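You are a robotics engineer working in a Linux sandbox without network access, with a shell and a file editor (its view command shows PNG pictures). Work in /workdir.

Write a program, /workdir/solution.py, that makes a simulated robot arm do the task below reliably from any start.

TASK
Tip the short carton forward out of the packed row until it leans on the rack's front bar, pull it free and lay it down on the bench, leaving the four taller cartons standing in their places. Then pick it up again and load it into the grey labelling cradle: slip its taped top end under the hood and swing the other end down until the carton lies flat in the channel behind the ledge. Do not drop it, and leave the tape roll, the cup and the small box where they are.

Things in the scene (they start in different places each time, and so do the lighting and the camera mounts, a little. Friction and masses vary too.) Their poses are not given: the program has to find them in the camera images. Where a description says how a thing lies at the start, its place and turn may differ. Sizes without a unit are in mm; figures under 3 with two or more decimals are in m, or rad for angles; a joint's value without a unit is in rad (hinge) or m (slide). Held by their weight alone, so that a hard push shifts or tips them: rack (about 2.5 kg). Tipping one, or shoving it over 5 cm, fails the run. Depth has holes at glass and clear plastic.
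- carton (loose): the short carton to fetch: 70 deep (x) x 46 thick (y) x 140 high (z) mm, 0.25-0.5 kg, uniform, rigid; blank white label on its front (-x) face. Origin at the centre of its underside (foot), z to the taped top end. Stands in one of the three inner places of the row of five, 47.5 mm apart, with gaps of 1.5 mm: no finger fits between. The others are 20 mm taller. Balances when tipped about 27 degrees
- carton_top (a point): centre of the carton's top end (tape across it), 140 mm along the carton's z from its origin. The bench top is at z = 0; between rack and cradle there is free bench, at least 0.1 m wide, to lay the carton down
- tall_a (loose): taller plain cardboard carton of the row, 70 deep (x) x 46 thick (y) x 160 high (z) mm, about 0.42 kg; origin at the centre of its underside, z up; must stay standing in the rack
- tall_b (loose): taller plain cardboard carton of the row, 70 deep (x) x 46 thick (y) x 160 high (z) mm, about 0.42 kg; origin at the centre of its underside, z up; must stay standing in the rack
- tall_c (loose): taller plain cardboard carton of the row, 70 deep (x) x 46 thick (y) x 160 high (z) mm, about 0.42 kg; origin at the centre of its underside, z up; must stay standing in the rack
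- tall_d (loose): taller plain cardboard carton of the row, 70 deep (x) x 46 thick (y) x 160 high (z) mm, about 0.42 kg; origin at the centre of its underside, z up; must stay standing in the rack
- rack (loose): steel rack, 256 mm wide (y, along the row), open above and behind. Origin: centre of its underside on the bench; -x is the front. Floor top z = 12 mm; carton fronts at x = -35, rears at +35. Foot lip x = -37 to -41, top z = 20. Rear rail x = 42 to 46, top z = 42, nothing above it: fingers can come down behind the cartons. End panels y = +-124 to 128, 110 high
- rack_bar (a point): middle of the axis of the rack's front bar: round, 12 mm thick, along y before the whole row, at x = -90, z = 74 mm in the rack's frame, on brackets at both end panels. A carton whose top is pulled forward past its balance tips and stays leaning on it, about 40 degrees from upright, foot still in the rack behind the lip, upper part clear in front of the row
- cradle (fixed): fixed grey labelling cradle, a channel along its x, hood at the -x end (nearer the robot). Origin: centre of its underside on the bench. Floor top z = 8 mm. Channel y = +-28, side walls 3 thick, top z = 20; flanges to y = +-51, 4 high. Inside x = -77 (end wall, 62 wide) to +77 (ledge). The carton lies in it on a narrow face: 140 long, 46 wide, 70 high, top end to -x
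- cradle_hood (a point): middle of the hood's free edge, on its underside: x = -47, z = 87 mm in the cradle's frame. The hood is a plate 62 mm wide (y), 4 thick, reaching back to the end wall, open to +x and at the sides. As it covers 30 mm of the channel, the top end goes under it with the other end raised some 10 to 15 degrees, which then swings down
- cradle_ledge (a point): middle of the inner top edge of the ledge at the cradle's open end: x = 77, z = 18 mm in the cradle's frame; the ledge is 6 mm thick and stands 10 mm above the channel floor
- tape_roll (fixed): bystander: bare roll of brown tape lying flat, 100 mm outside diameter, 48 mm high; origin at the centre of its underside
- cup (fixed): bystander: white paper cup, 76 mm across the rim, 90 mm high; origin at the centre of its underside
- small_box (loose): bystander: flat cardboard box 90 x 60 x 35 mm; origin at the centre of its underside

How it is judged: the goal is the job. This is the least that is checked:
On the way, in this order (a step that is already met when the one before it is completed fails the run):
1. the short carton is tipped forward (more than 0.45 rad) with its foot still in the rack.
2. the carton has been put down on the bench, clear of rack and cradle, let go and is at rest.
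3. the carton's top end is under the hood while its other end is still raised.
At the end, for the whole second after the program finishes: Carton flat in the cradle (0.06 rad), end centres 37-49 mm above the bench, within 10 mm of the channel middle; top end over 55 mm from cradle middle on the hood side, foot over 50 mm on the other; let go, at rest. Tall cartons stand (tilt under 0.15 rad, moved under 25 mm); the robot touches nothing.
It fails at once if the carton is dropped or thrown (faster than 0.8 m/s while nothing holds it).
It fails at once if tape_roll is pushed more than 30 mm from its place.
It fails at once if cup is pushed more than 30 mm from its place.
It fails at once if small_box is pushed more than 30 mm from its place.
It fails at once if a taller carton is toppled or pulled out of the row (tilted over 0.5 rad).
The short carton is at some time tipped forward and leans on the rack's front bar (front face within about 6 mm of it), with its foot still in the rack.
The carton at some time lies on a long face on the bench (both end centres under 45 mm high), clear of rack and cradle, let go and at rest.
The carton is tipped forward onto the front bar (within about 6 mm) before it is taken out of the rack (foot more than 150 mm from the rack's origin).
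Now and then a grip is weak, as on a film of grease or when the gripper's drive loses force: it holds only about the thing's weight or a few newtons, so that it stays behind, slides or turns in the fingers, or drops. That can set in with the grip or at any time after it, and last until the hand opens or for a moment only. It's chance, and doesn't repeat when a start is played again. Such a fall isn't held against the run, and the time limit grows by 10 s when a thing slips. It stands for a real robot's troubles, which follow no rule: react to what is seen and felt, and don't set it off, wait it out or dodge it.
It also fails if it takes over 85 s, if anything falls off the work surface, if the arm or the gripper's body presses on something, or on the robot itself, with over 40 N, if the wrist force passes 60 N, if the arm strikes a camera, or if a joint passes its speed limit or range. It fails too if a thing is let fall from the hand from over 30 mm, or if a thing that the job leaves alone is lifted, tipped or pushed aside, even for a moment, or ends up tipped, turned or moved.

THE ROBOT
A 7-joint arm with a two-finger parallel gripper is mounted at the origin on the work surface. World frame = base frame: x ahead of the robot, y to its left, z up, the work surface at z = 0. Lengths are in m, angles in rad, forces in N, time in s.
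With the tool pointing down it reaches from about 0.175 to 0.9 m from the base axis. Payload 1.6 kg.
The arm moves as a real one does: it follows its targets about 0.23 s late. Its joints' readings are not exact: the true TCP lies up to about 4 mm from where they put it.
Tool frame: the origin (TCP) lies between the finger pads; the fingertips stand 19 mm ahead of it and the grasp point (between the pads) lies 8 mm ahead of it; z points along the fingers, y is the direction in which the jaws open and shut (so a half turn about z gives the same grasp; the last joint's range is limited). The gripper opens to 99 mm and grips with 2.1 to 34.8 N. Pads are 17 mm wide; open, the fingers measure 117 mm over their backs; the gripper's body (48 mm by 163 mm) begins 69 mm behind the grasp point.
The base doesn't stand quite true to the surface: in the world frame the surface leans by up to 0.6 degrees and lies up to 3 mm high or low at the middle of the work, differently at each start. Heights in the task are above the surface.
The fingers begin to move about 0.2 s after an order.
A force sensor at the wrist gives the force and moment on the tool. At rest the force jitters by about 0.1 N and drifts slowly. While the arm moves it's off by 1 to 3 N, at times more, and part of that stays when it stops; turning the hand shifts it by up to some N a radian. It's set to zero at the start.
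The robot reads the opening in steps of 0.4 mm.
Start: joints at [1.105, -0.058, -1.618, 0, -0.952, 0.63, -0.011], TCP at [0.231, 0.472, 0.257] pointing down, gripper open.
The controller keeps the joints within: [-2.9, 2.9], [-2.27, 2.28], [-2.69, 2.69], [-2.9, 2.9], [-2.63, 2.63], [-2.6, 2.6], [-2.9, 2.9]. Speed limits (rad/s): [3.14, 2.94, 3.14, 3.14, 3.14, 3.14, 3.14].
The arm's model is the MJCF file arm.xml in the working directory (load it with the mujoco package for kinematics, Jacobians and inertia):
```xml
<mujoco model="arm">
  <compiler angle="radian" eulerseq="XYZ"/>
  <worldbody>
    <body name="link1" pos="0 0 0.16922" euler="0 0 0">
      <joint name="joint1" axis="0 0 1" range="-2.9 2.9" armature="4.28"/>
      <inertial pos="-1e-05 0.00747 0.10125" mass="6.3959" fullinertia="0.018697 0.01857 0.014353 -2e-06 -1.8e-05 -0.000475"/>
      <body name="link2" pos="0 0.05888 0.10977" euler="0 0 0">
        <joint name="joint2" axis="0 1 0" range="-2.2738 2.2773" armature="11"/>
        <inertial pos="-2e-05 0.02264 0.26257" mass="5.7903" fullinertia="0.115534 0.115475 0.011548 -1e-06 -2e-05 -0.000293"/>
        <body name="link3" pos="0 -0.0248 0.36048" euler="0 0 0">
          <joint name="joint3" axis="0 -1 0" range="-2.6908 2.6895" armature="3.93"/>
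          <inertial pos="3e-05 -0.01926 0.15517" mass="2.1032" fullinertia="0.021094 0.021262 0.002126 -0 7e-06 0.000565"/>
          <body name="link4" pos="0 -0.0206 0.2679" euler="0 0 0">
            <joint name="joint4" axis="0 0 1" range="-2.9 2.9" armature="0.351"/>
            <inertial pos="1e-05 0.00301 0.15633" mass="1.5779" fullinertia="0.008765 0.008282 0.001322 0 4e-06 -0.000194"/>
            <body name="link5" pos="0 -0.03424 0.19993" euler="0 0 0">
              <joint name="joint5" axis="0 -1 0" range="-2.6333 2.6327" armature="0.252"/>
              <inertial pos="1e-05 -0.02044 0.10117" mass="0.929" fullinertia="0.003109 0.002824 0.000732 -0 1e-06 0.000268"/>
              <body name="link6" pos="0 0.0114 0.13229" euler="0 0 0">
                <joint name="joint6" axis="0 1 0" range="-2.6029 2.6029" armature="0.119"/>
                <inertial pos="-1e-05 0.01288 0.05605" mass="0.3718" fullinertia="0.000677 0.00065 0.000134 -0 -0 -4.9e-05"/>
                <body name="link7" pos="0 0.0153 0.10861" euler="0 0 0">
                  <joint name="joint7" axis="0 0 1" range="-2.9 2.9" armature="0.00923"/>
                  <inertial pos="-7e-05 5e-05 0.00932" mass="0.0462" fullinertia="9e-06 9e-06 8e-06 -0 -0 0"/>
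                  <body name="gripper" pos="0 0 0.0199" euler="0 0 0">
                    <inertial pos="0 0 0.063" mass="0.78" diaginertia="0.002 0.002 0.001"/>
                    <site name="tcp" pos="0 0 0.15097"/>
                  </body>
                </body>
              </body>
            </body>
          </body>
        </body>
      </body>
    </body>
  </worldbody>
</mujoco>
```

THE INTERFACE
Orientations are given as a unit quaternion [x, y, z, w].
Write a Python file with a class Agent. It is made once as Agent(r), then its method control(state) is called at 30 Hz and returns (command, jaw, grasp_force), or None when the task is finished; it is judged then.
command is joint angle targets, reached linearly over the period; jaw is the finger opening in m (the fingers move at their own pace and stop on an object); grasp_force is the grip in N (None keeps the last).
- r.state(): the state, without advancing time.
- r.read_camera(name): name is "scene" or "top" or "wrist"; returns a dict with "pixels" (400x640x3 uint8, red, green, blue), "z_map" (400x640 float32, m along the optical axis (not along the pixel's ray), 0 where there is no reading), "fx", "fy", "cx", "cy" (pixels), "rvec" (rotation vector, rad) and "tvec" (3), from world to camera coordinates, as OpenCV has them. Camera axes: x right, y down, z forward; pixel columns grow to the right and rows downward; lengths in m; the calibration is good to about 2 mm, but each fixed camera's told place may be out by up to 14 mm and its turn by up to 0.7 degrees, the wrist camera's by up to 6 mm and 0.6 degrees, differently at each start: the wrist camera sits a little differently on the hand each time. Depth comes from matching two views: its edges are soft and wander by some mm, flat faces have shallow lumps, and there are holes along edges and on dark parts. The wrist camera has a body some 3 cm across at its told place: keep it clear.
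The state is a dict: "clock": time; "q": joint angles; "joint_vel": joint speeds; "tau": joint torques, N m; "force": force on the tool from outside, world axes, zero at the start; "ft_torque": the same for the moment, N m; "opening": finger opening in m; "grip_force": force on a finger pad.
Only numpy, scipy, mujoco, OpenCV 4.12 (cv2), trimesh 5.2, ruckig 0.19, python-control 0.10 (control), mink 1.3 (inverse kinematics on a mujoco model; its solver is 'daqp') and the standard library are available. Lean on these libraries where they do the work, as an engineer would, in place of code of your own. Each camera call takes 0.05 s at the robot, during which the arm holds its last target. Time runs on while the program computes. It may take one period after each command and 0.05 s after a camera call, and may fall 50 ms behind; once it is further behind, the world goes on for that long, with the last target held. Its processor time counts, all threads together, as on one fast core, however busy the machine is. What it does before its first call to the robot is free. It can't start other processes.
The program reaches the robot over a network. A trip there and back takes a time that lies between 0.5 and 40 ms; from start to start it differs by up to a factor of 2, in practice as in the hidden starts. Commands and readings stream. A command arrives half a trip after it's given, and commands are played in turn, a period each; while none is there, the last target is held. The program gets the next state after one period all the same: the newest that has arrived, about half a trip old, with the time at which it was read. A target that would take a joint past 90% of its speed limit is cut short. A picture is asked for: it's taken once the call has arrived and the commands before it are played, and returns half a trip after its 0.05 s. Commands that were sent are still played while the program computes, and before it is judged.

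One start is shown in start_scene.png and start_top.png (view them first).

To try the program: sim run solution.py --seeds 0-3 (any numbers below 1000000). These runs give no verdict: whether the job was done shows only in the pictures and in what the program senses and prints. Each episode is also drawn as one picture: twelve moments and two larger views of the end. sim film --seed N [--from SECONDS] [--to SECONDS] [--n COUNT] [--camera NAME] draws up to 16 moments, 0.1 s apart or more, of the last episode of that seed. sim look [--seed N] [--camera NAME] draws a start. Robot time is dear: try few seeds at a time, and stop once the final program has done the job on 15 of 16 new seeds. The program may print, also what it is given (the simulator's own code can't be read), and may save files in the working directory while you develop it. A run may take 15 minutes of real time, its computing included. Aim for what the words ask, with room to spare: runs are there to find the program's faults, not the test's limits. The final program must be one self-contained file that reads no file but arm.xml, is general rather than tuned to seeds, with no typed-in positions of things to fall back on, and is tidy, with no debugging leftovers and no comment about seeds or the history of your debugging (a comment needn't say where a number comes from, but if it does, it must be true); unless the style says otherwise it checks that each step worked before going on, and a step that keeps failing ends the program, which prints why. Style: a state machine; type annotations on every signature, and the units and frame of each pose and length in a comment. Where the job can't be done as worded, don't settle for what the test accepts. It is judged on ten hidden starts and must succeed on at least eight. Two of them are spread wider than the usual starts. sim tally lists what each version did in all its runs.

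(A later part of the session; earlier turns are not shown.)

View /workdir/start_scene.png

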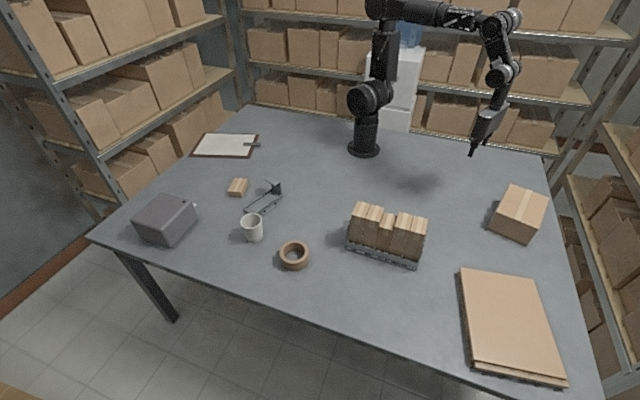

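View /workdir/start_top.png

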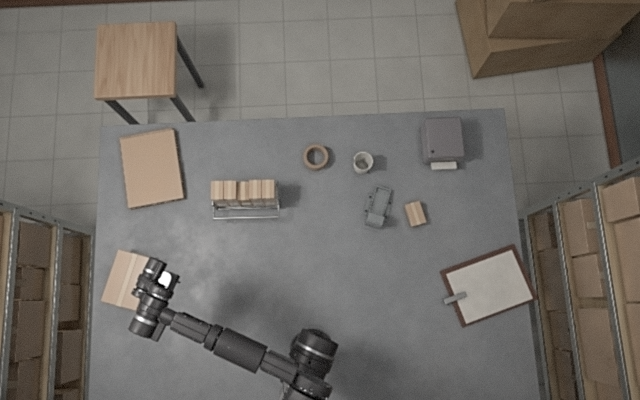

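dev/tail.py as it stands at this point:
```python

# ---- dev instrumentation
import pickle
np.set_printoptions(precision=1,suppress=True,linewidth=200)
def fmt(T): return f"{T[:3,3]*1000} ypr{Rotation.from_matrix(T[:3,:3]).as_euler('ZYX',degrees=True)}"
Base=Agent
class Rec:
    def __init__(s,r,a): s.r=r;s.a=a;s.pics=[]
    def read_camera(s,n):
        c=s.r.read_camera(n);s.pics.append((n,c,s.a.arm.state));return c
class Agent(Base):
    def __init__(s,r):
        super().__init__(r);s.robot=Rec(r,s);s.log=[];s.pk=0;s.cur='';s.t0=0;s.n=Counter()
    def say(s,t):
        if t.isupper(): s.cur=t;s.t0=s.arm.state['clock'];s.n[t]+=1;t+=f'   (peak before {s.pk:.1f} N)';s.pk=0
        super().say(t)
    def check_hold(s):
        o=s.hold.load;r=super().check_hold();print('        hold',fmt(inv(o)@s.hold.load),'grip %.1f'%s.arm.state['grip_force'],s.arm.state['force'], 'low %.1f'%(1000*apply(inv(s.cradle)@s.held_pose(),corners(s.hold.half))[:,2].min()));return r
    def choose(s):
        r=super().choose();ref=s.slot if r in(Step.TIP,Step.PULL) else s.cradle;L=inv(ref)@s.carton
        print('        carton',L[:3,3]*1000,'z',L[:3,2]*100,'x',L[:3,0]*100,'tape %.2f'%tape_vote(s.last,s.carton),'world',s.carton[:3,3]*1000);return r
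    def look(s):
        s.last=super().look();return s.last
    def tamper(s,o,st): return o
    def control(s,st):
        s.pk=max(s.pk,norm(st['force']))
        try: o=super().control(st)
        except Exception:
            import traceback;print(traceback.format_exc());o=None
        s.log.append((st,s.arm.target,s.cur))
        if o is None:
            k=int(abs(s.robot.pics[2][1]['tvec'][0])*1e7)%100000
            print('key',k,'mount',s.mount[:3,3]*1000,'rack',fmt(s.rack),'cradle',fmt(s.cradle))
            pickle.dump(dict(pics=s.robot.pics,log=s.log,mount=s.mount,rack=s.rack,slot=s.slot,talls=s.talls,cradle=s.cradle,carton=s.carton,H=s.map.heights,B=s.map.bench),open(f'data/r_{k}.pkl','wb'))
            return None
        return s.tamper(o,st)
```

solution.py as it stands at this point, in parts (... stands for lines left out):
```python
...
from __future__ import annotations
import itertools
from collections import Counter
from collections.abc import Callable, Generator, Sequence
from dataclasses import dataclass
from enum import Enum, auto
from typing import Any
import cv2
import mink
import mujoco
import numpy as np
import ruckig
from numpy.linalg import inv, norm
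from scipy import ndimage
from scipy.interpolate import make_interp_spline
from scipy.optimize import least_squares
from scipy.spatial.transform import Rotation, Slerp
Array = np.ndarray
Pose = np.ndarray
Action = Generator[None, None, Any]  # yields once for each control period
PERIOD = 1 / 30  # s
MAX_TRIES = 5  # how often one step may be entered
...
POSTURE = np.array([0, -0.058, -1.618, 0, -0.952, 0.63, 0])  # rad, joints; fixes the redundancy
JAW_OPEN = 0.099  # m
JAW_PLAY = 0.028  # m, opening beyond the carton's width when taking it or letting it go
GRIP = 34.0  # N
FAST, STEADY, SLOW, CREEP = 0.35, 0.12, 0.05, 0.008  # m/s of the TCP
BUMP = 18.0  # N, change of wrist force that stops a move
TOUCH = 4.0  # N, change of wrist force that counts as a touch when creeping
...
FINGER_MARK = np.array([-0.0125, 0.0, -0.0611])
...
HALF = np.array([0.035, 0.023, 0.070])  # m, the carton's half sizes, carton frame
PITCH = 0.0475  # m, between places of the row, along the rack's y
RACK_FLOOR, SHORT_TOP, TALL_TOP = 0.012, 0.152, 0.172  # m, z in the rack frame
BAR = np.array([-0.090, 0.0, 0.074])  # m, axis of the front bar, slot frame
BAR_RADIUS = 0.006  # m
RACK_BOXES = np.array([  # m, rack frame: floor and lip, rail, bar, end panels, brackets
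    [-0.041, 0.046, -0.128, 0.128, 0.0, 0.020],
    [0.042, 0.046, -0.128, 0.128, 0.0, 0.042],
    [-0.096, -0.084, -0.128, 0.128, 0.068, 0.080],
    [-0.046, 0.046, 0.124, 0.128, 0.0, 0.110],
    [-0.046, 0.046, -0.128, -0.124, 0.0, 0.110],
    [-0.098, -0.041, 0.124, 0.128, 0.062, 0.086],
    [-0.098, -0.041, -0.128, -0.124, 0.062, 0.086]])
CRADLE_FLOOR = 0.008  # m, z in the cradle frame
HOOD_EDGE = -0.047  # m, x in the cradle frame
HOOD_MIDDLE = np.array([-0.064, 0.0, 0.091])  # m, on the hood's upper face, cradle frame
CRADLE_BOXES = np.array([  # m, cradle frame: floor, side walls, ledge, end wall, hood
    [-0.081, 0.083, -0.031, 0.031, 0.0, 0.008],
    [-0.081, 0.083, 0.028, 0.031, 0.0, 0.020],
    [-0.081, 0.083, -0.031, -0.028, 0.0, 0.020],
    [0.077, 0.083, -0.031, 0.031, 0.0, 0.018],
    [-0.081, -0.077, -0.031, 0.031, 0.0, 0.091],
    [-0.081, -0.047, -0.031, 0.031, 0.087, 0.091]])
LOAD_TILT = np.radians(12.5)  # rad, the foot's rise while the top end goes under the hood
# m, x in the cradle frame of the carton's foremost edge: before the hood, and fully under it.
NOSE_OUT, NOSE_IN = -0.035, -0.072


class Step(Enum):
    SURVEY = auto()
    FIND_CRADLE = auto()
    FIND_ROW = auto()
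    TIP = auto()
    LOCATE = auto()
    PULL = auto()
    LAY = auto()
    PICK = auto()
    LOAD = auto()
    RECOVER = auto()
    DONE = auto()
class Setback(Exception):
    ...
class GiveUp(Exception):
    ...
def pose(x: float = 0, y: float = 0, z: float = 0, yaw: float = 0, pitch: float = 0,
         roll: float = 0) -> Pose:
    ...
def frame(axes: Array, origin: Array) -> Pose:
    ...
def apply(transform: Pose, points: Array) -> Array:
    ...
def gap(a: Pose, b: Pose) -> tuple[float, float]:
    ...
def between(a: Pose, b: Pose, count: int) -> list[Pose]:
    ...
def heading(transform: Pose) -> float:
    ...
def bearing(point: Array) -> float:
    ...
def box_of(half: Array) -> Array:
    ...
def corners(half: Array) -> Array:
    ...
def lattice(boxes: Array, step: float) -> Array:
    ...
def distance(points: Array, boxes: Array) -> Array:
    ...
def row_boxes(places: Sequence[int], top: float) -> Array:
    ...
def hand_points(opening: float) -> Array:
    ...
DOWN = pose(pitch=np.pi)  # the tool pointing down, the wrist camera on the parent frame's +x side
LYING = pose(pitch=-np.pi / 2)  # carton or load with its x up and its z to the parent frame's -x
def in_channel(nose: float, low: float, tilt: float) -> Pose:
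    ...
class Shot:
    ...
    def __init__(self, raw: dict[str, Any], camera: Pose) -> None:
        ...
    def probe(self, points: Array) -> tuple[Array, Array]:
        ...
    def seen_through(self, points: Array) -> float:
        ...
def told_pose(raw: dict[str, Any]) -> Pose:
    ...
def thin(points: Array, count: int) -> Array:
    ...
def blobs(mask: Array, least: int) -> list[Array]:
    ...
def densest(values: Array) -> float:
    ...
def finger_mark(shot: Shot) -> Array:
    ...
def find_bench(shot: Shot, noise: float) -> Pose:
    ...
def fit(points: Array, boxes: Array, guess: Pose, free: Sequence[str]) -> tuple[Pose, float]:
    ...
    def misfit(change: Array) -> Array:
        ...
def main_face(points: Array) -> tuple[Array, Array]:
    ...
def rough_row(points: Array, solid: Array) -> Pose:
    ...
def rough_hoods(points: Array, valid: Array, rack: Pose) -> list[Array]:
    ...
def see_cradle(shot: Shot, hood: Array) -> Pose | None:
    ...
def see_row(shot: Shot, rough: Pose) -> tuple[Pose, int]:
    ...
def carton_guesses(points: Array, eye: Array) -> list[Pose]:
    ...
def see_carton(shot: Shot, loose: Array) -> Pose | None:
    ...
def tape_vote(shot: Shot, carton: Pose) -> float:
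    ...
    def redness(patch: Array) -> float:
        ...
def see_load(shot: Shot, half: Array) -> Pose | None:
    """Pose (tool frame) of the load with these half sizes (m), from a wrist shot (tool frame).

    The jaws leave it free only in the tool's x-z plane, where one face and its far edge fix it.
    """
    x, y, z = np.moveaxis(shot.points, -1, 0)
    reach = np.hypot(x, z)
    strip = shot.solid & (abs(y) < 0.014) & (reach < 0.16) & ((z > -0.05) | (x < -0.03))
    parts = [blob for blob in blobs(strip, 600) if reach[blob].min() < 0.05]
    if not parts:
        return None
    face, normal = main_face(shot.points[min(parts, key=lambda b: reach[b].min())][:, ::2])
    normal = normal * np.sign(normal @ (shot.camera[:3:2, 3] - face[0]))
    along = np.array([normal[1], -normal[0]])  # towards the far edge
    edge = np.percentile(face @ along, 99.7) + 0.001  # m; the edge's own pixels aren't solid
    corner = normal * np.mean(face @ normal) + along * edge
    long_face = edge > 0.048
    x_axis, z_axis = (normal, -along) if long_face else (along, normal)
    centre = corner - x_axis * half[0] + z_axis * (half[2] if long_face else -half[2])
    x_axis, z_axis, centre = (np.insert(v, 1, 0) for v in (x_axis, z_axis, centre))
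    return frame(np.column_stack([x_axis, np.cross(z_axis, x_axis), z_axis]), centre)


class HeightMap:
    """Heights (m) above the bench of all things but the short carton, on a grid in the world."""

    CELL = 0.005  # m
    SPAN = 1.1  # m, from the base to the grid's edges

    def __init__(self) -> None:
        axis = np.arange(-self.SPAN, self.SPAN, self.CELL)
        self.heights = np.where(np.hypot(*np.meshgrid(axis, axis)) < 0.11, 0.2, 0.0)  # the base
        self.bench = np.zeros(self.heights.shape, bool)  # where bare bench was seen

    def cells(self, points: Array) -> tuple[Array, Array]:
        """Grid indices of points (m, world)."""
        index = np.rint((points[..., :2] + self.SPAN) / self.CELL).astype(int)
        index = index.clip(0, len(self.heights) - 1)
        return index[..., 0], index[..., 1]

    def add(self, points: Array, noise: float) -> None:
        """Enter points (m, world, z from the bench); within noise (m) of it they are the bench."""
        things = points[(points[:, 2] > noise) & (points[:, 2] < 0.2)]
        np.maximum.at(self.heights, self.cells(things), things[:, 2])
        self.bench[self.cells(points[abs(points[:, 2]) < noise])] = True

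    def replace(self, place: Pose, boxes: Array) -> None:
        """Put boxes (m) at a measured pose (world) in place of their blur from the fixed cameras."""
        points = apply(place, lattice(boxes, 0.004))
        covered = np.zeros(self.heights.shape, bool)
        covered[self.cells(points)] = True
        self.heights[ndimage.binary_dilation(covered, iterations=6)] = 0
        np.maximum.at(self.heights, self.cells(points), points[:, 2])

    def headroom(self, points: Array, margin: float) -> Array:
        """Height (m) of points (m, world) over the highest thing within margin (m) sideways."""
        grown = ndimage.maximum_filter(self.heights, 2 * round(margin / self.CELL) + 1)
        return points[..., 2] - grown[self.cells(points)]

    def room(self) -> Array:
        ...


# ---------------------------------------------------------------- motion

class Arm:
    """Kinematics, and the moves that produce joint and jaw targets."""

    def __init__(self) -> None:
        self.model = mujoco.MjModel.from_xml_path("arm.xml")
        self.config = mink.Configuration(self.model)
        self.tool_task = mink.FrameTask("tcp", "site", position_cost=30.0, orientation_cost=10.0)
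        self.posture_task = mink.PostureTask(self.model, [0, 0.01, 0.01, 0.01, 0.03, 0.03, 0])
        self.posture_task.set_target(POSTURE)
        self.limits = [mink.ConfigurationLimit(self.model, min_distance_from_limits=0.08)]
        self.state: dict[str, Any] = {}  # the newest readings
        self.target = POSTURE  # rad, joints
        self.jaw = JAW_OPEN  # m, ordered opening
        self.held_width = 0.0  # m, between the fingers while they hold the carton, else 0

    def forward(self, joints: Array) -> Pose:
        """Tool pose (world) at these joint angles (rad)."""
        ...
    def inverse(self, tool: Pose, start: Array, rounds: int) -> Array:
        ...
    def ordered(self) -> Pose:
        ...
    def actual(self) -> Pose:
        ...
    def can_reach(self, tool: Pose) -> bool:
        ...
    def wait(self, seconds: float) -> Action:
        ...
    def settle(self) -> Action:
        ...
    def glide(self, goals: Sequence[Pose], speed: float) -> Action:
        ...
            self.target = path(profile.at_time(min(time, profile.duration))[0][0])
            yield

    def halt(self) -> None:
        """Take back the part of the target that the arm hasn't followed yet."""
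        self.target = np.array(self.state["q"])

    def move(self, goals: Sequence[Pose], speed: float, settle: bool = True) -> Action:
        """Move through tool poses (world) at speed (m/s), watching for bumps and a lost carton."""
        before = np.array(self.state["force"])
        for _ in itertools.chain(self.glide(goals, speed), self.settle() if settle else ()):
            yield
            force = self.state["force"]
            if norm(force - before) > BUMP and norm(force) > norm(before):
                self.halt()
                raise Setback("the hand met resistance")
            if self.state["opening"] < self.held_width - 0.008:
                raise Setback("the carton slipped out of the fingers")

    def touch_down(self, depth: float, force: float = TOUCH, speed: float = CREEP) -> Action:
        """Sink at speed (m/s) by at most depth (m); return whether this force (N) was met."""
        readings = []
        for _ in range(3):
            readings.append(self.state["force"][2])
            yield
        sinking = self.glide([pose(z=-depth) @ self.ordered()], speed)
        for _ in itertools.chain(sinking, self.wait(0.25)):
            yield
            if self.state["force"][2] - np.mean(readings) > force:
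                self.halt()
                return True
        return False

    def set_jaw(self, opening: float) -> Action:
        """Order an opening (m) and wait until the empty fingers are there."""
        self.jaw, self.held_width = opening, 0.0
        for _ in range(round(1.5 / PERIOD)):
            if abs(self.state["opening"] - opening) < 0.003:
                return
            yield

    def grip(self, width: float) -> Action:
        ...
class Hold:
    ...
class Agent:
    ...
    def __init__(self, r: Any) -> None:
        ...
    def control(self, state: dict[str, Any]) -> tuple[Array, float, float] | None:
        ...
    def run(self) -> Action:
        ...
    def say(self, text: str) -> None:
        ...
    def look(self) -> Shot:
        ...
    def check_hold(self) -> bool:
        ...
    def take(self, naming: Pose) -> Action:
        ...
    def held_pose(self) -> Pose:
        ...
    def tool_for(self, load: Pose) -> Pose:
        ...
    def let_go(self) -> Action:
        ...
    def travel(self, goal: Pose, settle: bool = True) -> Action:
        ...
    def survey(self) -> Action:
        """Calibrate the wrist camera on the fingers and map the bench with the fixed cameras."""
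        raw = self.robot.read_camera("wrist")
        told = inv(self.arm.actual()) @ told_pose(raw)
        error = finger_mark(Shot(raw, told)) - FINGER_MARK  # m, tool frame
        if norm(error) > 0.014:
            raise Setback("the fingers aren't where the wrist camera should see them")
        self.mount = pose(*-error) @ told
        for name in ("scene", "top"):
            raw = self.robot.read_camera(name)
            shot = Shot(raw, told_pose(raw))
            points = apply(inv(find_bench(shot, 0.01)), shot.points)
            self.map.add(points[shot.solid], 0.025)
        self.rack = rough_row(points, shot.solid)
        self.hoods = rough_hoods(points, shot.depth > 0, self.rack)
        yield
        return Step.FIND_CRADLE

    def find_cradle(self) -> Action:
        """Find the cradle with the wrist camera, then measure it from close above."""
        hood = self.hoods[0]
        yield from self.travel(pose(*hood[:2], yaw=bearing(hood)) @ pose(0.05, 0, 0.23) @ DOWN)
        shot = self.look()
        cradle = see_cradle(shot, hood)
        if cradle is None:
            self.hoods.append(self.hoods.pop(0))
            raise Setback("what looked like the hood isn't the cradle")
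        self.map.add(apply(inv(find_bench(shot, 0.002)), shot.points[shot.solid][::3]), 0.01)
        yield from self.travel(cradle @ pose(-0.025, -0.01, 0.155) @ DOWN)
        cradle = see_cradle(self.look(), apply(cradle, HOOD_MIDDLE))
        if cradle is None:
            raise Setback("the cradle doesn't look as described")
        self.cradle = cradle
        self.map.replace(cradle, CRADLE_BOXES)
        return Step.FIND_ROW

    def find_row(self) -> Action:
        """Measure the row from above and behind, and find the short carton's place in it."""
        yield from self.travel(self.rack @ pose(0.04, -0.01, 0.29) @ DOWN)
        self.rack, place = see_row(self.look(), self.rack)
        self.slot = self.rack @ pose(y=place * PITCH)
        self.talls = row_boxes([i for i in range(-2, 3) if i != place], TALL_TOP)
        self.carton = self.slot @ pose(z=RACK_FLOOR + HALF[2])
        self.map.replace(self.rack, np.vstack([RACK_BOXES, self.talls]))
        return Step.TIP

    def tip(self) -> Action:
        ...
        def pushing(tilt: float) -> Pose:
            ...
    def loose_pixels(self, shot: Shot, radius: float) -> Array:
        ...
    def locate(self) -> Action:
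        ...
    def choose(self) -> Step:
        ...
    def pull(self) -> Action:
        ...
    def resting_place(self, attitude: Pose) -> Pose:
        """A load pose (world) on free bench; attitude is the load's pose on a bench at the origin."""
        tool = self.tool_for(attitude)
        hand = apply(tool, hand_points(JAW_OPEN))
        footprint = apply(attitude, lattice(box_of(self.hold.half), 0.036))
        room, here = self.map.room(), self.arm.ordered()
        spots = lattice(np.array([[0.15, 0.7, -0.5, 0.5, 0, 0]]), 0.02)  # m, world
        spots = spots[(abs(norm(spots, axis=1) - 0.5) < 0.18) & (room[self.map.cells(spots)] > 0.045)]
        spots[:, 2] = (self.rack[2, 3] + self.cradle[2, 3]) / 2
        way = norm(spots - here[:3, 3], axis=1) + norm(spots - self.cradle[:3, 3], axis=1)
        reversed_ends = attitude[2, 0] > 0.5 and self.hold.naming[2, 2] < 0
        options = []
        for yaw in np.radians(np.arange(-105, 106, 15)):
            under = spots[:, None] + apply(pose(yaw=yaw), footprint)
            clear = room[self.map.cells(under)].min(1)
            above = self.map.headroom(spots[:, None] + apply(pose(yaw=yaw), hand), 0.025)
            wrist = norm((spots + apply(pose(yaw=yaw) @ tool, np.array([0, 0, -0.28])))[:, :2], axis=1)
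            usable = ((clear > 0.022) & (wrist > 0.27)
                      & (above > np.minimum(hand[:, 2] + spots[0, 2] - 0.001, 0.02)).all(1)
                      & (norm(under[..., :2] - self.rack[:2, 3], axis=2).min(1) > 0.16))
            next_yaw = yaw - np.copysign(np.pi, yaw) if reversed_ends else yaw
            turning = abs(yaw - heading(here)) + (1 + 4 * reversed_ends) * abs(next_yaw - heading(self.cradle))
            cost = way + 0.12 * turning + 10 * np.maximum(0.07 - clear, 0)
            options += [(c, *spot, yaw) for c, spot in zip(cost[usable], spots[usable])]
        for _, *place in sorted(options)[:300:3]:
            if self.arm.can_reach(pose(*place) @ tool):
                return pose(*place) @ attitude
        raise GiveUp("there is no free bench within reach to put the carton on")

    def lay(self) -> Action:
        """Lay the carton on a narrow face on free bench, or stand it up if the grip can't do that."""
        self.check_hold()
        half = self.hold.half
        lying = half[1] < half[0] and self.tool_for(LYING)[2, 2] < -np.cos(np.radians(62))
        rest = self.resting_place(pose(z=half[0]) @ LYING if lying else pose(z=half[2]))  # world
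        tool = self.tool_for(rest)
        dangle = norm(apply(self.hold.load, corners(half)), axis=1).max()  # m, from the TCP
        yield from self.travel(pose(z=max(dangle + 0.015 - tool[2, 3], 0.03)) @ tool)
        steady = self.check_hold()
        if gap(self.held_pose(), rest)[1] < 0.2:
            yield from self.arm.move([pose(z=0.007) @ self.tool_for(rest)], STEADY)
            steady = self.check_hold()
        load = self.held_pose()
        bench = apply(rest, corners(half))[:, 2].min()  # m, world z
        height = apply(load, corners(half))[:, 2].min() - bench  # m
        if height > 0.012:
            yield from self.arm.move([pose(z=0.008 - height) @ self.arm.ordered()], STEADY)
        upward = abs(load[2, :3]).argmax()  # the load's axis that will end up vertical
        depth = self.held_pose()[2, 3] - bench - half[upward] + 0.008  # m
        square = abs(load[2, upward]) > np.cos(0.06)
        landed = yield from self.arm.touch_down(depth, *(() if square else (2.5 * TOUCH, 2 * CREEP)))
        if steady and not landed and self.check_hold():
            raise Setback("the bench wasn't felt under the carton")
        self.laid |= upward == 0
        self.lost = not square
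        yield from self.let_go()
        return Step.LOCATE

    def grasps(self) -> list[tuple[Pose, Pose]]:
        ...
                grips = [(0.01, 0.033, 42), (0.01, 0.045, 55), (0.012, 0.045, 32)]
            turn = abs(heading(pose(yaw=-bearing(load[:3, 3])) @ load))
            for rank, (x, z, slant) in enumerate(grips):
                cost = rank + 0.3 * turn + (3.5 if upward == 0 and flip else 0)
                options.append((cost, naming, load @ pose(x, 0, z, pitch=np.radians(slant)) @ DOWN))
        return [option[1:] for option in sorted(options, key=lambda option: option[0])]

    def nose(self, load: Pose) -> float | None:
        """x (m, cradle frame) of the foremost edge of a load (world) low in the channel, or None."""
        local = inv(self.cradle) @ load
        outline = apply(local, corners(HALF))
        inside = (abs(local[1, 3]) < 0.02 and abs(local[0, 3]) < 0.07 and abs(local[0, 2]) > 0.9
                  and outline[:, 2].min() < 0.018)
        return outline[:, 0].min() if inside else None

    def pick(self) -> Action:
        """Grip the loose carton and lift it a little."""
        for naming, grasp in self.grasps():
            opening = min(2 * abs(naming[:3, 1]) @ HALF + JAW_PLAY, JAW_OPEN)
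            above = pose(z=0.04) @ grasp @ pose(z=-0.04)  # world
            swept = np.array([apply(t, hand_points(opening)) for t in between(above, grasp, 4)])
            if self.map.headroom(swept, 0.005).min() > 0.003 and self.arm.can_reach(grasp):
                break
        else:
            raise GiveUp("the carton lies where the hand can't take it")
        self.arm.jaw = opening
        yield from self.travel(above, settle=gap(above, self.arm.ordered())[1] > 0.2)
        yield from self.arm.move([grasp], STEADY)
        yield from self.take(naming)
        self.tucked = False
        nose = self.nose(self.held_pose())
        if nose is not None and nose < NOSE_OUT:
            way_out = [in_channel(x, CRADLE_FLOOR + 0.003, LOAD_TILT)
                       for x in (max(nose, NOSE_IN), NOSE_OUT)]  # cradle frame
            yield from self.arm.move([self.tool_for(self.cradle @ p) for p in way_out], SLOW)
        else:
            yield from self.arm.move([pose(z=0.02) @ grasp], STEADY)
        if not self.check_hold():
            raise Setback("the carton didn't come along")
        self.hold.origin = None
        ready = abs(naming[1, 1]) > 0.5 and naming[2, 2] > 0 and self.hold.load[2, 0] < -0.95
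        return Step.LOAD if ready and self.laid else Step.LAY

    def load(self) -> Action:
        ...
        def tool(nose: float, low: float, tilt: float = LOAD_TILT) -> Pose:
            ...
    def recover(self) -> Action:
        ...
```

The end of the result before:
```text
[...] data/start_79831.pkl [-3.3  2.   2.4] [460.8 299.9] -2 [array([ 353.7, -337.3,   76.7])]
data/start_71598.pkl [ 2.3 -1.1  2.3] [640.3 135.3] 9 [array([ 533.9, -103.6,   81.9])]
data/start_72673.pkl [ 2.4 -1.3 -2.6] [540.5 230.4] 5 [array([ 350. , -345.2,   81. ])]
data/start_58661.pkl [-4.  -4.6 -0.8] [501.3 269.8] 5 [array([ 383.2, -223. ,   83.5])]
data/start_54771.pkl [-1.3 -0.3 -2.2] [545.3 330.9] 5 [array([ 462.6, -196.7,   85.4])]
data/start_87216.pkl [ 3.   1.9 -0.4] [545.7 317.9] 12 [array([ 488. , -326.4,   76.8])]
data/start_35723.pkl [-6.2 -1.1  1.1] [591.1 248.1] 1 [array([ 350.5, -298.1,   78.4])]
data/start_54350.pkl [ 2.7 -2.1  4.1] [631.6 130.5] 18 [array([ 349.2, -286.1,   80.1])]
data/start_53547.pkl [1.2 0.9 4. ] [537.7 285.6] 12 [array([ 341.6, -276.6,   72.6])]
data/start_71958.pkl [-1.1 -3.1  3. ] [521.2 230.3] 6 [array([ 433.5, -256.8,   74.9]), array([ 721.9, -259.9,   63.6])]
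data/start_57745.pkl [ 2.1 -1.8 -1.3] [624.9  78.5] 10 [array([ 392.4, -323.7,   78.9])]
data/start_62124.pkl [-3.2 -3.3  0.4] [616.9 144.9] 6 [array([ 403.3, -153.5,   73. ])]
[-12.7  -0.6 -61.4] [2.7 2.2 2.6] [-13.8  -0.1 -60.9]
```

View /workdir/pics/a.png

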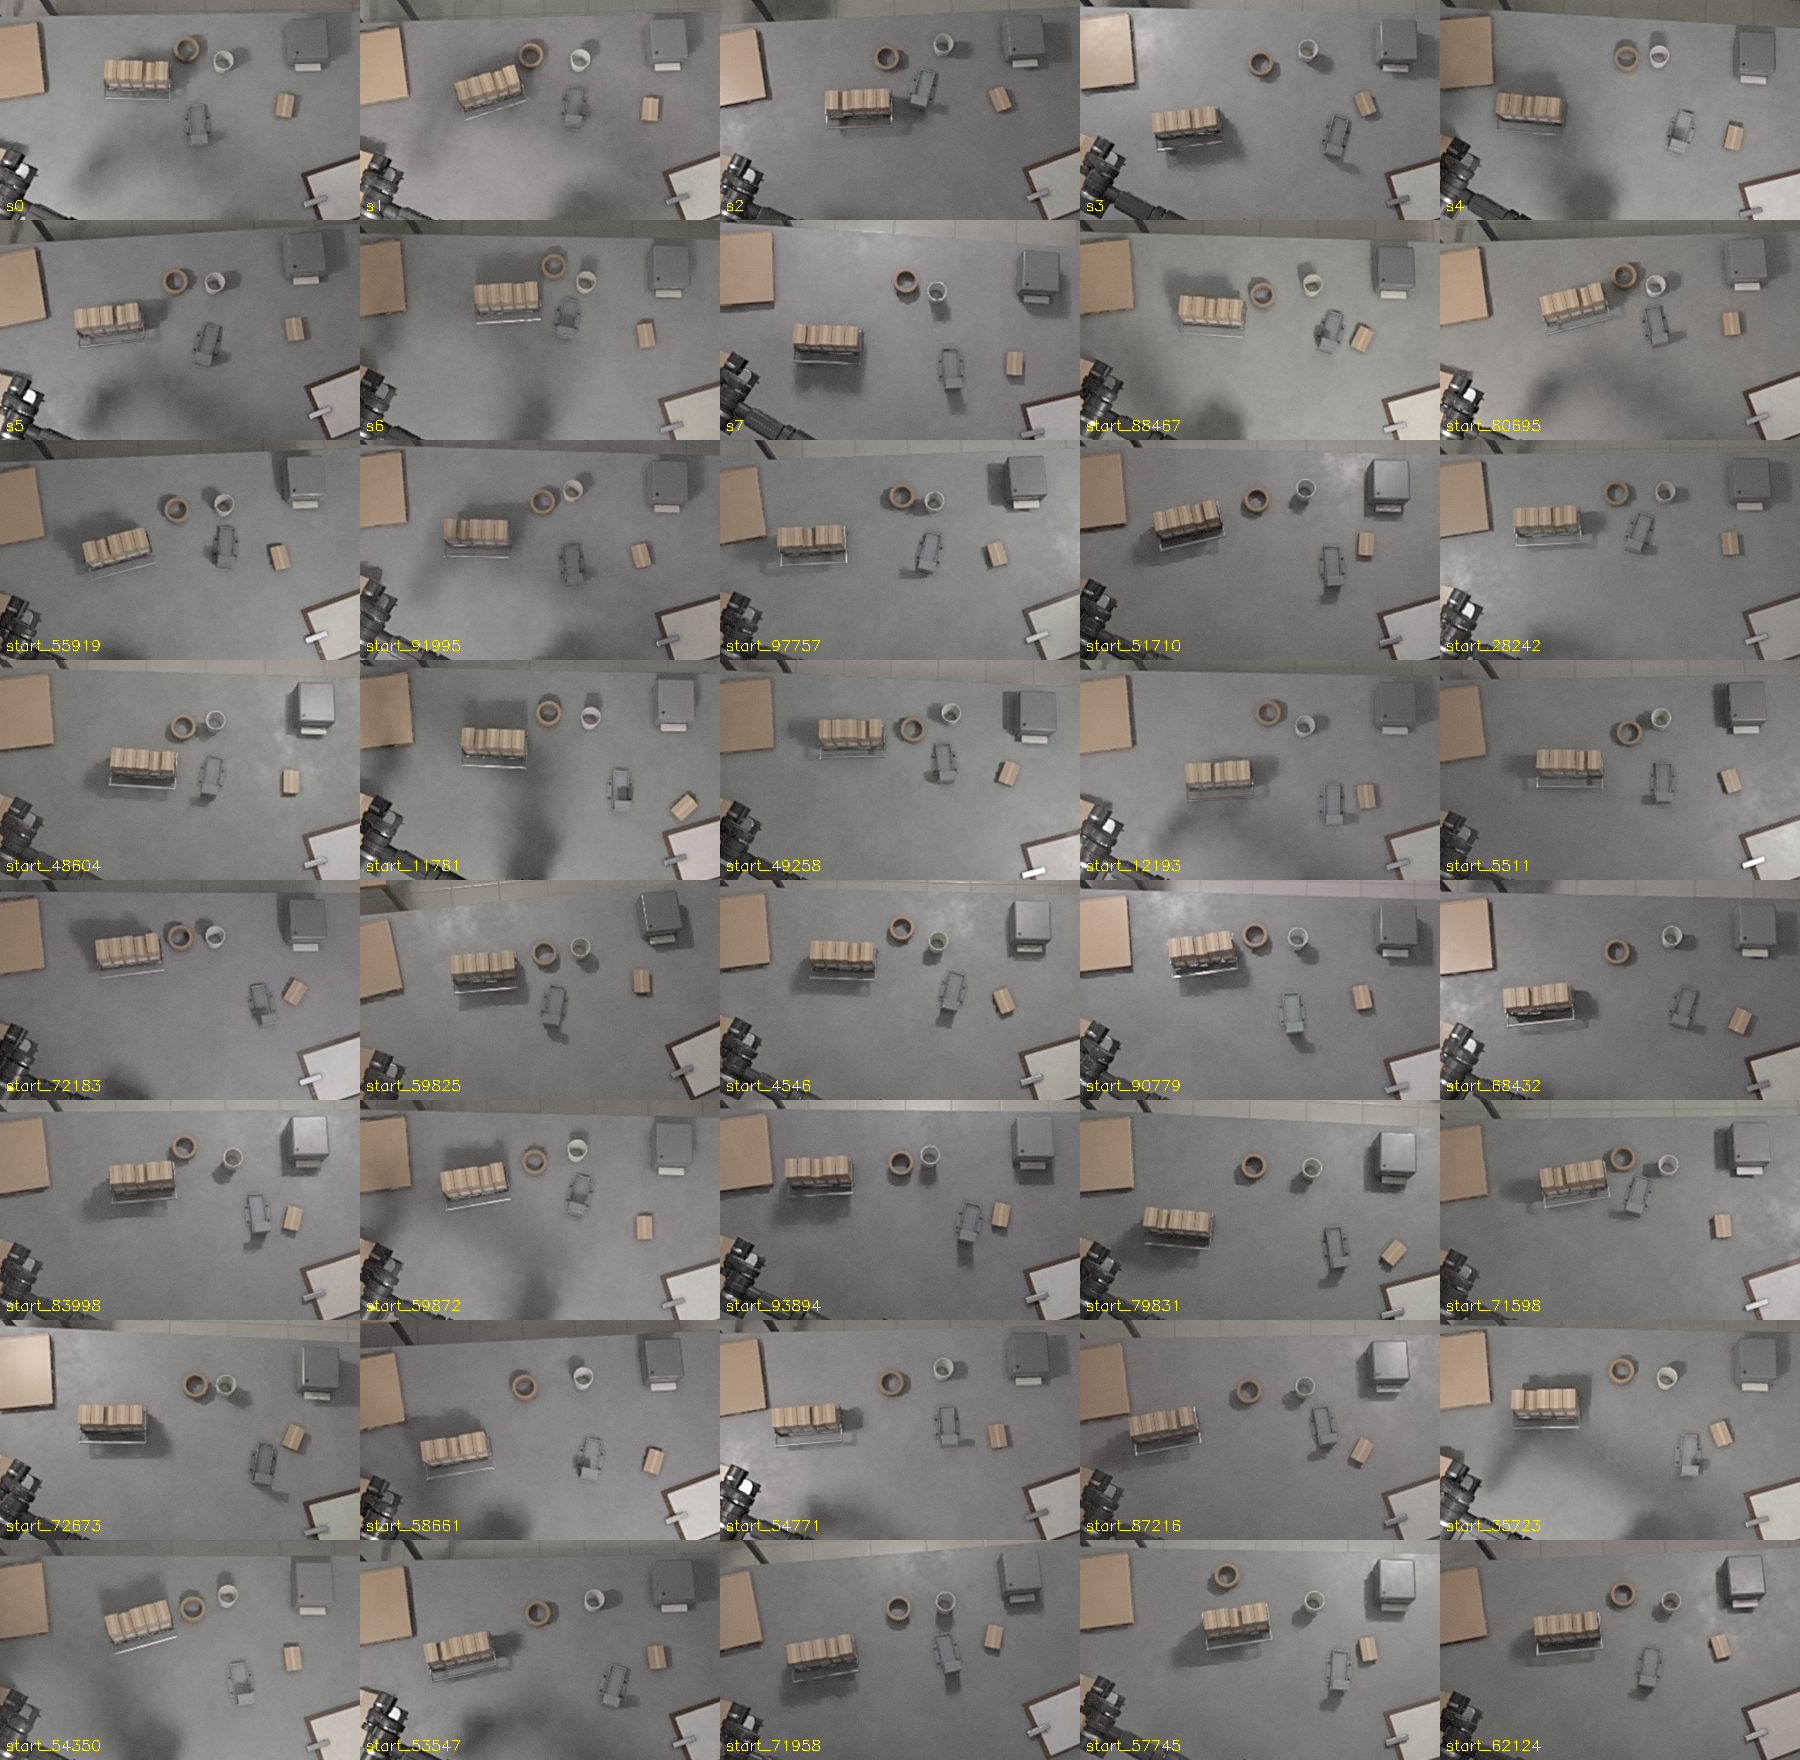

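```bash
cd /workdir; cat > dev/ed.py <<'E'
def edit(pairs):
    s=open('solution.py').read()
    for p in pairs:
        if len(p)==2:
            assert s.count(p[0])==1,(s.count(p[0]),p[0]);s=s.replace(*p)
        else:
            assert s.count(p[0])==1,(s.count(p[0]),p[0]);i=s.index(p[0]);j=s.index(p[1],i) if p[1] else len(s);s=s[:i]+p[2]+s[j:]
    open('solution.py','w').write(s);open('dev/dbg.py','w').write(s+open('dev/tail.py').read())
E
sed -i 's/^        s.log.append((st,s.arm.target,s.cur))/        s.log.append((st,s.arm.target,s.cur))\n        if st["clock"]>94: o=None/' dev/tail.py
python - <<'E'
import sys;sys.path.insert(0,'dev');from ed import edit
edit([
("# m, x in the cradle frame of the carton's foremost","\n\nclass Step",'''STEEP_TILT = np.radians(36)  # rad, keeps the foot above a thing that stands close to the ledge
NOSE_IN = -0.072  # m, x in the cradle frame of the carton's foremost edge once fully under the hood
# Ways down into the channel as arguments of in_channel; each overhangs the ledge less than the last.
ENTRIES = [
    [(-0.015, 0.05, LOAD_TILT), (-0.036, 0.028, LOAD_TILT), (-0.038, 0.013, LOAD_TILT)],
    [(-0.036, 0.05, LOAD_TILT), (-0.038, 0.028, LOAD_TILT), (-0.038, 0.013, LOAD_TILT)],
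    [(-0.036, 0.05, STEEP_TILT), (-0.038, 0.018, STEEP_TILT), (-0.058, 0.016, STEEP_TILT),
     (-0.061, 0.012, LOAD_TILT)]]
'''),
("    long_face = edge > 0.048","\n\nclass HeightMap",'''    sample = thin(shot.points[part], 500)
    options = []  # the face is the long one, the load's +z end or its -z end
    for x_axis, z_axis, end, likely in ((normal, -along, -1, edge > 0.048),
                                        (along, normal, 1, edge <= 0.048), (-along, -normal, -1, False)):
        centre = corner - z_axis * end * half[2] - x_axis * np.sign(x_axis @ (normal + along)) * half[0]
        x_axis, z_axis, centre = (np.insert(v, 1, 0) for v in (x_axis, z_axis, centre))
        load = frame(np.column_stack([x_axis, np.cross(z_axis, x_axis), z_axis]), centre)
        share = np.mean(abs(distance(apply(inv(load), sample), box_of(half))) < 0.003)
        options.append((share + 0.08 * likely, load))
    return max(options, key=lambda option: option[0])[1]
'''),
("    face, normal = main_face(shot.points[min(parts, key=lambda b: reach[b].min())][:, ::2])\n",
 "    part = min(parts, key=lambda blob: reach[blob].min())\n    face, normal = main_face(shot.points[part][:, ::2])\n"),
("    def __init__(self) -> None:\n        axis = np.arange","    def cells",'''    def __init__(self) -> None:
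        axis = np.arange(-self.SPAN, self.SPAN, self.CELL)
        base = np.hypot(*np.meshgrid(axis, axis)) < 0.11
        self.fine = np.where(base, 0.2, 0.0)  # m, from the wrist camera and fitted models
        self.rough = np.zeros(base.shape)  # m, from the fixed cameras, where nothing better is known
        self.heights = self.fine  # m, both together
        self.bench = np.zeros(base.shape, bool)  # where bare bench was seen

'''),
("    def add(self, points","    def headroom",'''    def add_rough(self, points: Array) -> None:
        """Enter points (m, world, z from the bench) that a fixed camera saw."""
        self.enter(self.rough, points, 0.025)

    def add_fine(self, points: Array, reach: float) -> None:
        """Enter exact points (m, world, z from the bench), ousting rough ones within reach (m)."""
        covered = np.zeros(self.rough.shape, bool)
        covered[self.cells(points)] = True
        self.rough[ndimage.maximum_filter(covered, 2 * round(reach / self.CELL) + 1)] = 0
        self.enter(self.fine, points, 0.012)

    def enter(self, layer: Array, points: Array, noise: float) -> None:
        """Raise a layer to points (m, world, z from the bench); those under noise (m) are bench."""
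        things = points[(points[:, 2] > noise) & (points[:, 2] < 0.2)]
        np.maximum.at(layer, self.cells(things), things[:, 2])
        self.bench[self.cells(points[abs(points[:, 2]) < noise])] = True
        self.heights = np.maximum(self.fine, self.rough)

'''),
("self.map.add(points[shot.solid], 0.025)","self.map.add_rough(points[shot.solid])"),
("@ pose(0.05, 0, 0.23) @ DOWN)","@ pose(0.085, 0, 0.24) @ DOWN)"),
("        self.map.add(apply(inv(find_bench(shot, 0.002)), shot.points[shot.solid][::3]), 0.01)\n",
 "        self.map.add_fine(apply(inv(find_bench(shot, 0.002)), shot.points[shot.solid]), 0)\n"),
("self.map.replace(cradle, CRADLE_BOXES)","self.map.add_fine(apply(cradle, lattice(CRADLE_BOXES, 0.004)), 0.01)"),
("        self.map.replace(self.rack, np.vstack([RACK_BOXES, self.talls]))\n","        solids = lattice(np.vstack([RACK_BOXES, self.talls]), 0.004)  # m, rack frame\n        self.map.add_fine(apply(self.rack, solids), 0.02)\n"),
("        way = norm(spots - here[:3, 3], axis=1) + norm(spots - self.cradle[:3, 3], axis=1)\n",
 "        midway = (self.rack[:3, 3] + self.cradle[:3, 3]) / 2\n        way = (norm(spots[:, :2] - here[:2, 3], axis=1) + 0.7 * norm(spots - self.cradle[:3, 3], axis=1)\n               + 0.7 * norm(spots - midway, axis=1))\n"),
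("    def nose(self, load","    def pick(self)",'''    def nose(self, below: float) -> float | None:
        """x (m, cradle frame) of the load's foremost edge, if it's over the channel, lower than below (m)."""
        local = inv(self.cradle) @ self.held_pose()
        outline = apply(local, corners(self.hold.half))
        inside = (abs(local[1, 3]) < 0.02 and -0.015 < local[0, 3] < 0.07 and local[1, 1] > 0.95
                  and local[0, 2] < -0.7 and self.hold.half[1] < self.hold.half[0]
                  and outline[:, 2].min() < below)
        return outline[:, 0].min() if inside else None

    def at_cradle(self, nose: float, low: float, tilt: float) -> Pose:
        """Tool pose (world) for the load pose that in_channel makes of these (m, m, rad)."""
        return self.tool_for(self.cradle @ in_channel(nose, low, tilt))

    def entry(self) -> list[tuple[float, float, float]]:
        """The first of ENTRIES on which the carton's foot clears what stands beyond the ledge."""
        foot = lattice(np.array([[-HALF[0], -HALF[0], -HALF[1], HALF[1], -HALF[2], -0.04]]), 0.008)
        for entry in ENTRIES[:-1]:
            swept = np.array([apply(self.cradle @ in_channel(*stage), foot) for stage in entry])
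            if self.map.headroom(swept, 0.01).min() > 0.003:
                return entry
        return ENTRIES[-1]

'''),
("        nose = self.nose(self.held_pose())\n        if nose is not None and nose < NOSE_OUT",None,'''        nose = self.nose(0.018)
        hooded = nose is not None and nose < HOOD_EDGE + 0.004
        if hooded:
            raised = self.at_cradle(max(nose, NOSE_IN), CRADLE_FLOOR + 0.003, LOAD_TILT)
            yield from self.arm.move([raised], SLOW)
        else:
            yield from self.arm.move([pose(z=0.02) @ grasp], STEADY)
        if not self.check_hold():
            raise Setback("the carton didn't come along")
        self.hold.origin = None
        if self.laid and abs(naming[1, 1]) > 0.5 and naming[2, 2] > 0 and self.sits_square():
            return Step.LOAD
        if hooded:
            yield from self.arm.move([self.at_cradle(*stage) for stage in self.entry()[::-1]], SLOW)
        return Step.LAY

    def sits_square(self) -> bool:
        """Whether the carton is held near its middle, with the fingers about square to its length."""
        return self.hold.load[2, 0] < -0.92 and norm(self.hold.load[:3, 3]) < 0.04

    def load(self) -> Action:
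        """Lower the top end into the channel, slide it under the hood and swing the foot down."""
        if self.nose(0.018) is None:
            hover, *descent = self.entry()
            if self.nose(0.06) is None:
                yield from self.travel(self.at_cradle(*hover))
            else:
                yield from self.arm.move([self.at_cradle(*hover)], STEADY)
            self.check_hold()
            if not self.sits_square():
                raise Setback("the carton sits too badly in the hand to be loaded")
            yield from self.arm.move([self.at_cradle(*stage) for stage in descent], SLOW)
        landed = yield from self.arm.touch_down(0.01)
        steady = self.check_hold()
        nose, _, floor = apply(inv(self.cradle) @ self.held_pose(), corners(HALF)).min(0)  # m
        if not (landed and steady) or abs(floor - CRADLE_FLOOR) > 0.006:
            raise Setback("the top end didn't come to rest on the channel's floor")
        low = CRADLE_FLOOR + np.clip(floor - CRADLE_FLOOR, -0.002, 0.002) + 0.0025  # m, cradle frame
        yield from self.arm.move([self.at_cradle(x, low, LOAD_TILT) for x in (nose, NOSE_IN)], SLOW)
        self.check_hold()
        load = inv(self.cradle) @ self.held_pose()
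        if -load[2, 2] < np.sin(np.radians(9)) or apply(load, HALF * [0, 0, 1])[0] > HOOD_EDGE - 0.012:
            raise Setback("the top end isn't under the hood with the foot raised")
        self.tucked = True
        swing = [self.at_cradle(NOSE_IN, low, tilt) for tilt in np.linspace(LOAD_TILT, 0, 6)]
        yield from self.arm.move(swing, SLOW)
        yield from self.arm.touch_down(0.006)
        yield from self.let_go()
        return Step.LOCATE

    def recover(self) -> Action:
        """Free the hand without letting the carton fall, so that the carton can be looked at anew."""
        if self.hold is None:
            yield from self.arm.move([pose(z=0.06) @ self.arm.ordered()], STEADY)
            return Step.LOCATE
        if self.arm.emptied():
            self.lost = True
        elif (nose := self.nose(0.02)) is not None:
            on_ledge = self.at_cradle(nose, CRADLE_FLOOR, np.radians(5.5))
            yield from self.arm.feel_towards(on_ledge, 2 * TOUCH, 3 * CREEP)
        elif self.hold.origin is not None:
            yield from self.arm.feel_towards(self.hold.origin, 2 * TOUCH, 3 * CREEP)
        else:
            yield from self.arm.move([pose(z=0.03) @ self.arm.ordered()], STEADY)
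            return Step.LAY
        yield from self.let_go()
        return Step.LOCATE
'''),
('''            if self.state["opening"] < self.held_width - 0.008:
''','''            if self.emptied():
'''),
("    def move(self, goals",'''    def emptied(self) -> bool:
        """Whether the fingers have closed past the carton that they held."""
        return self.state["opening"] < self.held_width - 0.008

    def move(self, goals'''),
("    def touch_down(self","    def set_jaw",'''    def feel_towards(self, goal: Pose, force: float, speed: float) -> Action:
        """Go towards a tool pose (world) at speed (m/s); return whether a force (N) stopped it."""
        readings = []
        for _ in range(3):
            readings.append(self.state["force"])
            yield
        for _ in itertools.chain(self.glide([goal], speed), self.wait(0.25)):
            yield
            change = self.state["force"] - np.mean(readings, 0)
            if change[2] > force or norm(change) > BUMP:
                self.halt()
                return True
        return False

    def touch_down(self, depth: float) -> Action:
        """Creep down by at most depth (m); return whether something was touched."""
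        return (yield from self.feel_towards(pose(z=-depth) @ self.ordered(), TOUCH, CREEP))

'''),
("        landed = yield from self.arm.touch_down(depth, *(() if square else (2.5 * TOUCH, 2 * CREEP)))\n",
"""        force, speed = (TOUCH, CREEP) if square else (3 * TOUCH, 2 * CREEP)  # if askew, press it flat
        landed = yield from self.arm.feel_towards(pose(z=-depth) @ self.arm.ordered(), force, speed)
"""),
])
E
sim run dev/dbg.py --seeds 6,9,29 | cut -c1-170
```

```text
seed 6: ran (45.02 s, 0.4 s of it while the program computed)
  peaks (forces smoothed over 0.04 s; joint_speed as a share of its limit): {'wrist_N': 5.64, 'joint_speed': 0.57}
  printed:
      0.0 s  SURVEY   (peak before 0.0 N)
      0.2 s  FIND_CRADLE   (peak before 0.2 N)
      5.0 s  FIND_ROW   (peak before 3.8 N)
      7.5 s  TIP   (peak before 3.5 N)
     12.8 s  LOCATE   (peak before 2.6 N)
            carton [-50.3   0.3  89.3] z [-64.7   0.6  76.2] x [76.2 -0.4 64.7] tape 0.06 world [614.5  26.7  90.3]
     13.8 s  PULL   (peak before 1.8 N)
            hold [-0.2  0.  -0.3] ypr[0.2 0.2 0.4] grip 34.0 [ 0.2 -0.4 -4.3] low 28.8
     18.7 s  LAY   (peak before 6.1 N)
            hold [0.  0.  0.2] ypr[0. 0. 0.] grip 34.0 [ 0.7 -0.5 -4. ] low 123.3
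            hold [-0.1  0.  -0.5] ypr[0.  0.2 0. ] grip 34.0 [ 0.4 -0.7 -4. ] low 77.7
            hold [-0.   0.   0.2] ypr[0. 0. 0.] grip 34.0 [-0.3 -0.5 -4.2] low 4.4
     24.9 s  LOCATE   (peak before 5.7 N)
            carton [-199.8  186.8   34.4] z [-81.6  57.8   0. ] x [ -0.2  -0.3 100. ] tape 0.08 world [426.8  58.1  37.5]
     26.6 s  PICK   (peak before 2.3 N)
            hold [-0.1  0.  -0.6] ypr[ 0.  0. -0.] grip 34.0 [ 0.1 -0.9 -4.6] low 18.7
     29.8 s  LOAD   (peak before 5.8 N)
            hold [-0.   0.   0.1] ypr[0.  0.1 0. ] grip 34.0 [ 0.  -0.4 -4. ] low 51.2
            hold [-0.   0.   0.1] ypr[0.  0.8 0. ] grip 34.0 [0.2 0.3 0.4] low 7.6
            hold [ 0.   0.  -0.3] ypr[ 0.  -0.5  0. ] grip 34.0 [ 0.2 -0.3 -4.1] low 9.8
     42.6 s  LOCATE   (peak before 8.0 N)
            carton [-3.3 -0.3 42.8] z [-100.    -0.3    0. ] x [  0.   -0.1 100. ] tape -0.00 world [ 590.2 -158.5   43.5]
     43.6 s  done: the carton lies in the cradle
    key 47252 mount [ -70.9   12.9 -127.3] rack [659.5  78.1   0.4] ypr[4.9 0.7 0.1] cradle [ 593.  -158.7    0.6] ypr[-9.4  0.7  0. ]
seed 9: ran (51.93 s, 0.32 s of it while the program computed)
  peaks (forces smoothed over 0.04 s; joint_speed as a share of its limit): {'wrist_N': 12.21, 'joint_speed': 0.57}
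  printed:
      0.0 s  SURVEY   (peak before 0.0 N)
      0.2 s  FIND_CRADLE   (peak before 0.1 N)
      5.1 s  FIND_ROW   (peak before 3.1 N)
      8.1 s  TIP   (peak before 2.6 N)
     13.4 s  LOCATE   (peak before 2.7 N)
            carton [-49.3   0.8  88.9] z [-64.9   1.   76. ] x [76.  -0.8 64.9] tape 0.13 world [607.5  78.2  84.2]
     14.3 s  PULL   (peak before 1.5 N)
     17.5 s  the carton moved in the fingers by 16 mm, 0.01 rad
            hold [ -4.1   0.1 -15.1] ypr[0.5 0.1 0.6] grip 32.4 [ 0.3  0.1 -2.7] low 15.1
     17.5 s  setback in PULL: the carton didn't come along
     17.7 s  RECOVER   (peak before 3.7 N)
     20.1 s  LOCATE   (peak before 3.6 N)
            carton [-49.2  -0.   88.5] z [-65.    0.4  76. ] x [76.  0. 65.] tape 0.13 world [607.8  77.4  83.8]
     21.4 s  PULL   (peak before 1.4 N)
            hold [-0.5 -0.   2.5] ypr[-0.   0.2  0.2] grip 34.0 [-0.2 -0.4 -4.2] low 30.3
     26.2 s  LAY   (peak before 5.4 N)
            hold [-0.   0.   0.3] ypr[ 0. -0.  0.] grip 34.0 [-0.3 -0.3 -4. ] low 125.3
            hold [-0.1  0.   0.2] ypr[0.  0.2 0. ] grip 34.0 [-0.2 -0.3 -4. ] low 84.2
            hold [-4.9  0.   0.8] ypr[0.  1.6 0. ] grip 34.0 [-3.   0.4  3.7] low 1.3
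     32.4 s  LOCATE   (peak before 13.2 N)
            carton [-79.6 180.7  36.8] z [-80.7 -59.   -0.1] x [ -0.   -0.2 100. ] tape 0.07 world [448.1 -20.5  32.8]
     34.1 s  PICK   (peak before 2.8 N)
            hold [ 0.4 -0.  -0.2] ypr[-0.  -0.1  0. ] grip 34.0 [-0.2 -0.2 -4. ] low 21.6
     37.3 s  LOAD   (peak before 4.9 N)
            hold [0. 0. 0.] ypr[0.  0.1 0. ] grip 34.0 [-0.4 -0.3 -4. ] low 51.1
            hold [-0.   0.   0.4] ypr[0.  0.7 0. ] grip 34.0 [-0.3  0.6  0.6] low 8.6
            hold [-0.   0.  -0.4] ypr[ 0.  -0.7  0. ] grip 34.0 [-0.1 -0.4 -3.9] low 10.5
     49.6 s  LOCATE   (peak before 7.0 N)
            carton [-2.  -0.9 43.3] z [-100.    -0.2    0.2] x [  0.2   0.2 100. ] tape -0.00 world [ 553.5 -187.4   40.3]
     50.6 s  done: the carton lies in the cradle
    key 80695 mount [ -71.5   13.4 -130.1] rack [645.1 134.1  -5.2] ypr[12.9  0.1 -0.4] cradle [ 555.3 -186.5   -3. ] ypr[ 9.1  0.2 -0.4]
seed 29: ran (45.71 s, 0.37 s of it while the program computed)
  peaks (forces smoothed over 0.04 s; joint_speed as a share of its limit): {'wrist_N': 7.36, 'joint_speed': 0.57}
  printed:
      0.0 s  SURVEY   (peak before 0.0 N)
      0.2 s  FIND_CRADLE   (peak before 0.2 N)
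      5.6 s  FIND_ROW   (peak before 3.7 N)
      8.6 s  TIP   (peak before 4.1 N)
     13.9 s  LOCATE   (peak before 2.9 N)
            carton [-48.5   0.4  88.2] z [-64.7   1.4  76.2] x [76.2 -0.3 64.7] tape 0.13 world [509.5 231.4  84.5]
     14.9 s  PULL   (peak before 2.2 N)
            hold [-0.7 -0.   2.2] ypr[0.2 0.2 0.8] grip 34.0 [-0.1 -0.8 -3.9] low 29.0
     19.8 s  LAY   (peak before 5.2 N)
            hold [0.  0.  0.5] ypr[0. 0. 0.] grip 34.0 [-0.  -0.7 -4. ] low 124.5
            hold [-0.1  0.  -0.2] ypr[0.  0.2 0. ] grip 34.0 [ 0.4 -0.2 -3.2] low 81.6
            hold [-0.   0.   0.1] ypr[ 0. -0.  0.] grip 34.0 [ 0.3 -0.1 -3.2] low 7.2
     28.3 s  LOCATE   (peak before 7.4 N)
            carton [ 49.9 305.1  35. ] z [-78.9 -61.4   0.1] x [  0.    0.1 100. ] tape 0.06 world [507.6 -58.8  34.5]
     30.3 s  PICK   (peak before 1.9 N)
            hold [-0.3 -0.  -0.3] ypr[-0.  0.  0.] grip 34.0 [-0.2 -0.5 -4. ] low 19.2
     33.4 s  LOAD   (peak before 4.9 N)
            hold [-0.  0.  0.] ypr[0. 0. 0.] grip 34.0 [ 0.1 -0.9 -3.6] low 50.3
            hold [0.  0.  0.1] ypr[0.  0.7 0. ] grip 34.0 [0.9 0.2 1.1] low 7.6
            hold [ 0.   0.  -0.1] ypr[ 0.  -0.7  0. ] grip 34.0 [ 0.1 -0.6 -3.9] low 9.5
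     43.4 s  LOCATE   (peak before 7.6 N)
            carton [-3.1 -0.2 42.9] z [-100.    -0.4    0.1] x [  0.1   0.  100. ] tape -0.00 world [ 416.3 -354.7   45.4]
     44.3 s  done: the carton lies in the cradle
    key 72673 mount [ -74.2   11.6 -128.5] rack [558.  232.5  -3.6] ypr[ 2.9 -0.  -0.6] cradle [ 419.4 -355.4    2.5] ypr[-7.3 -0.  -0.6]
seed 6 drawn, picture: /workdir/pics/film_46_6.png
seed 9 drawn, picture: /workdir/pics/film_46_9.png
seed 29 drawn, picture: /workdir/pics/film_46_29.png
3 run
```

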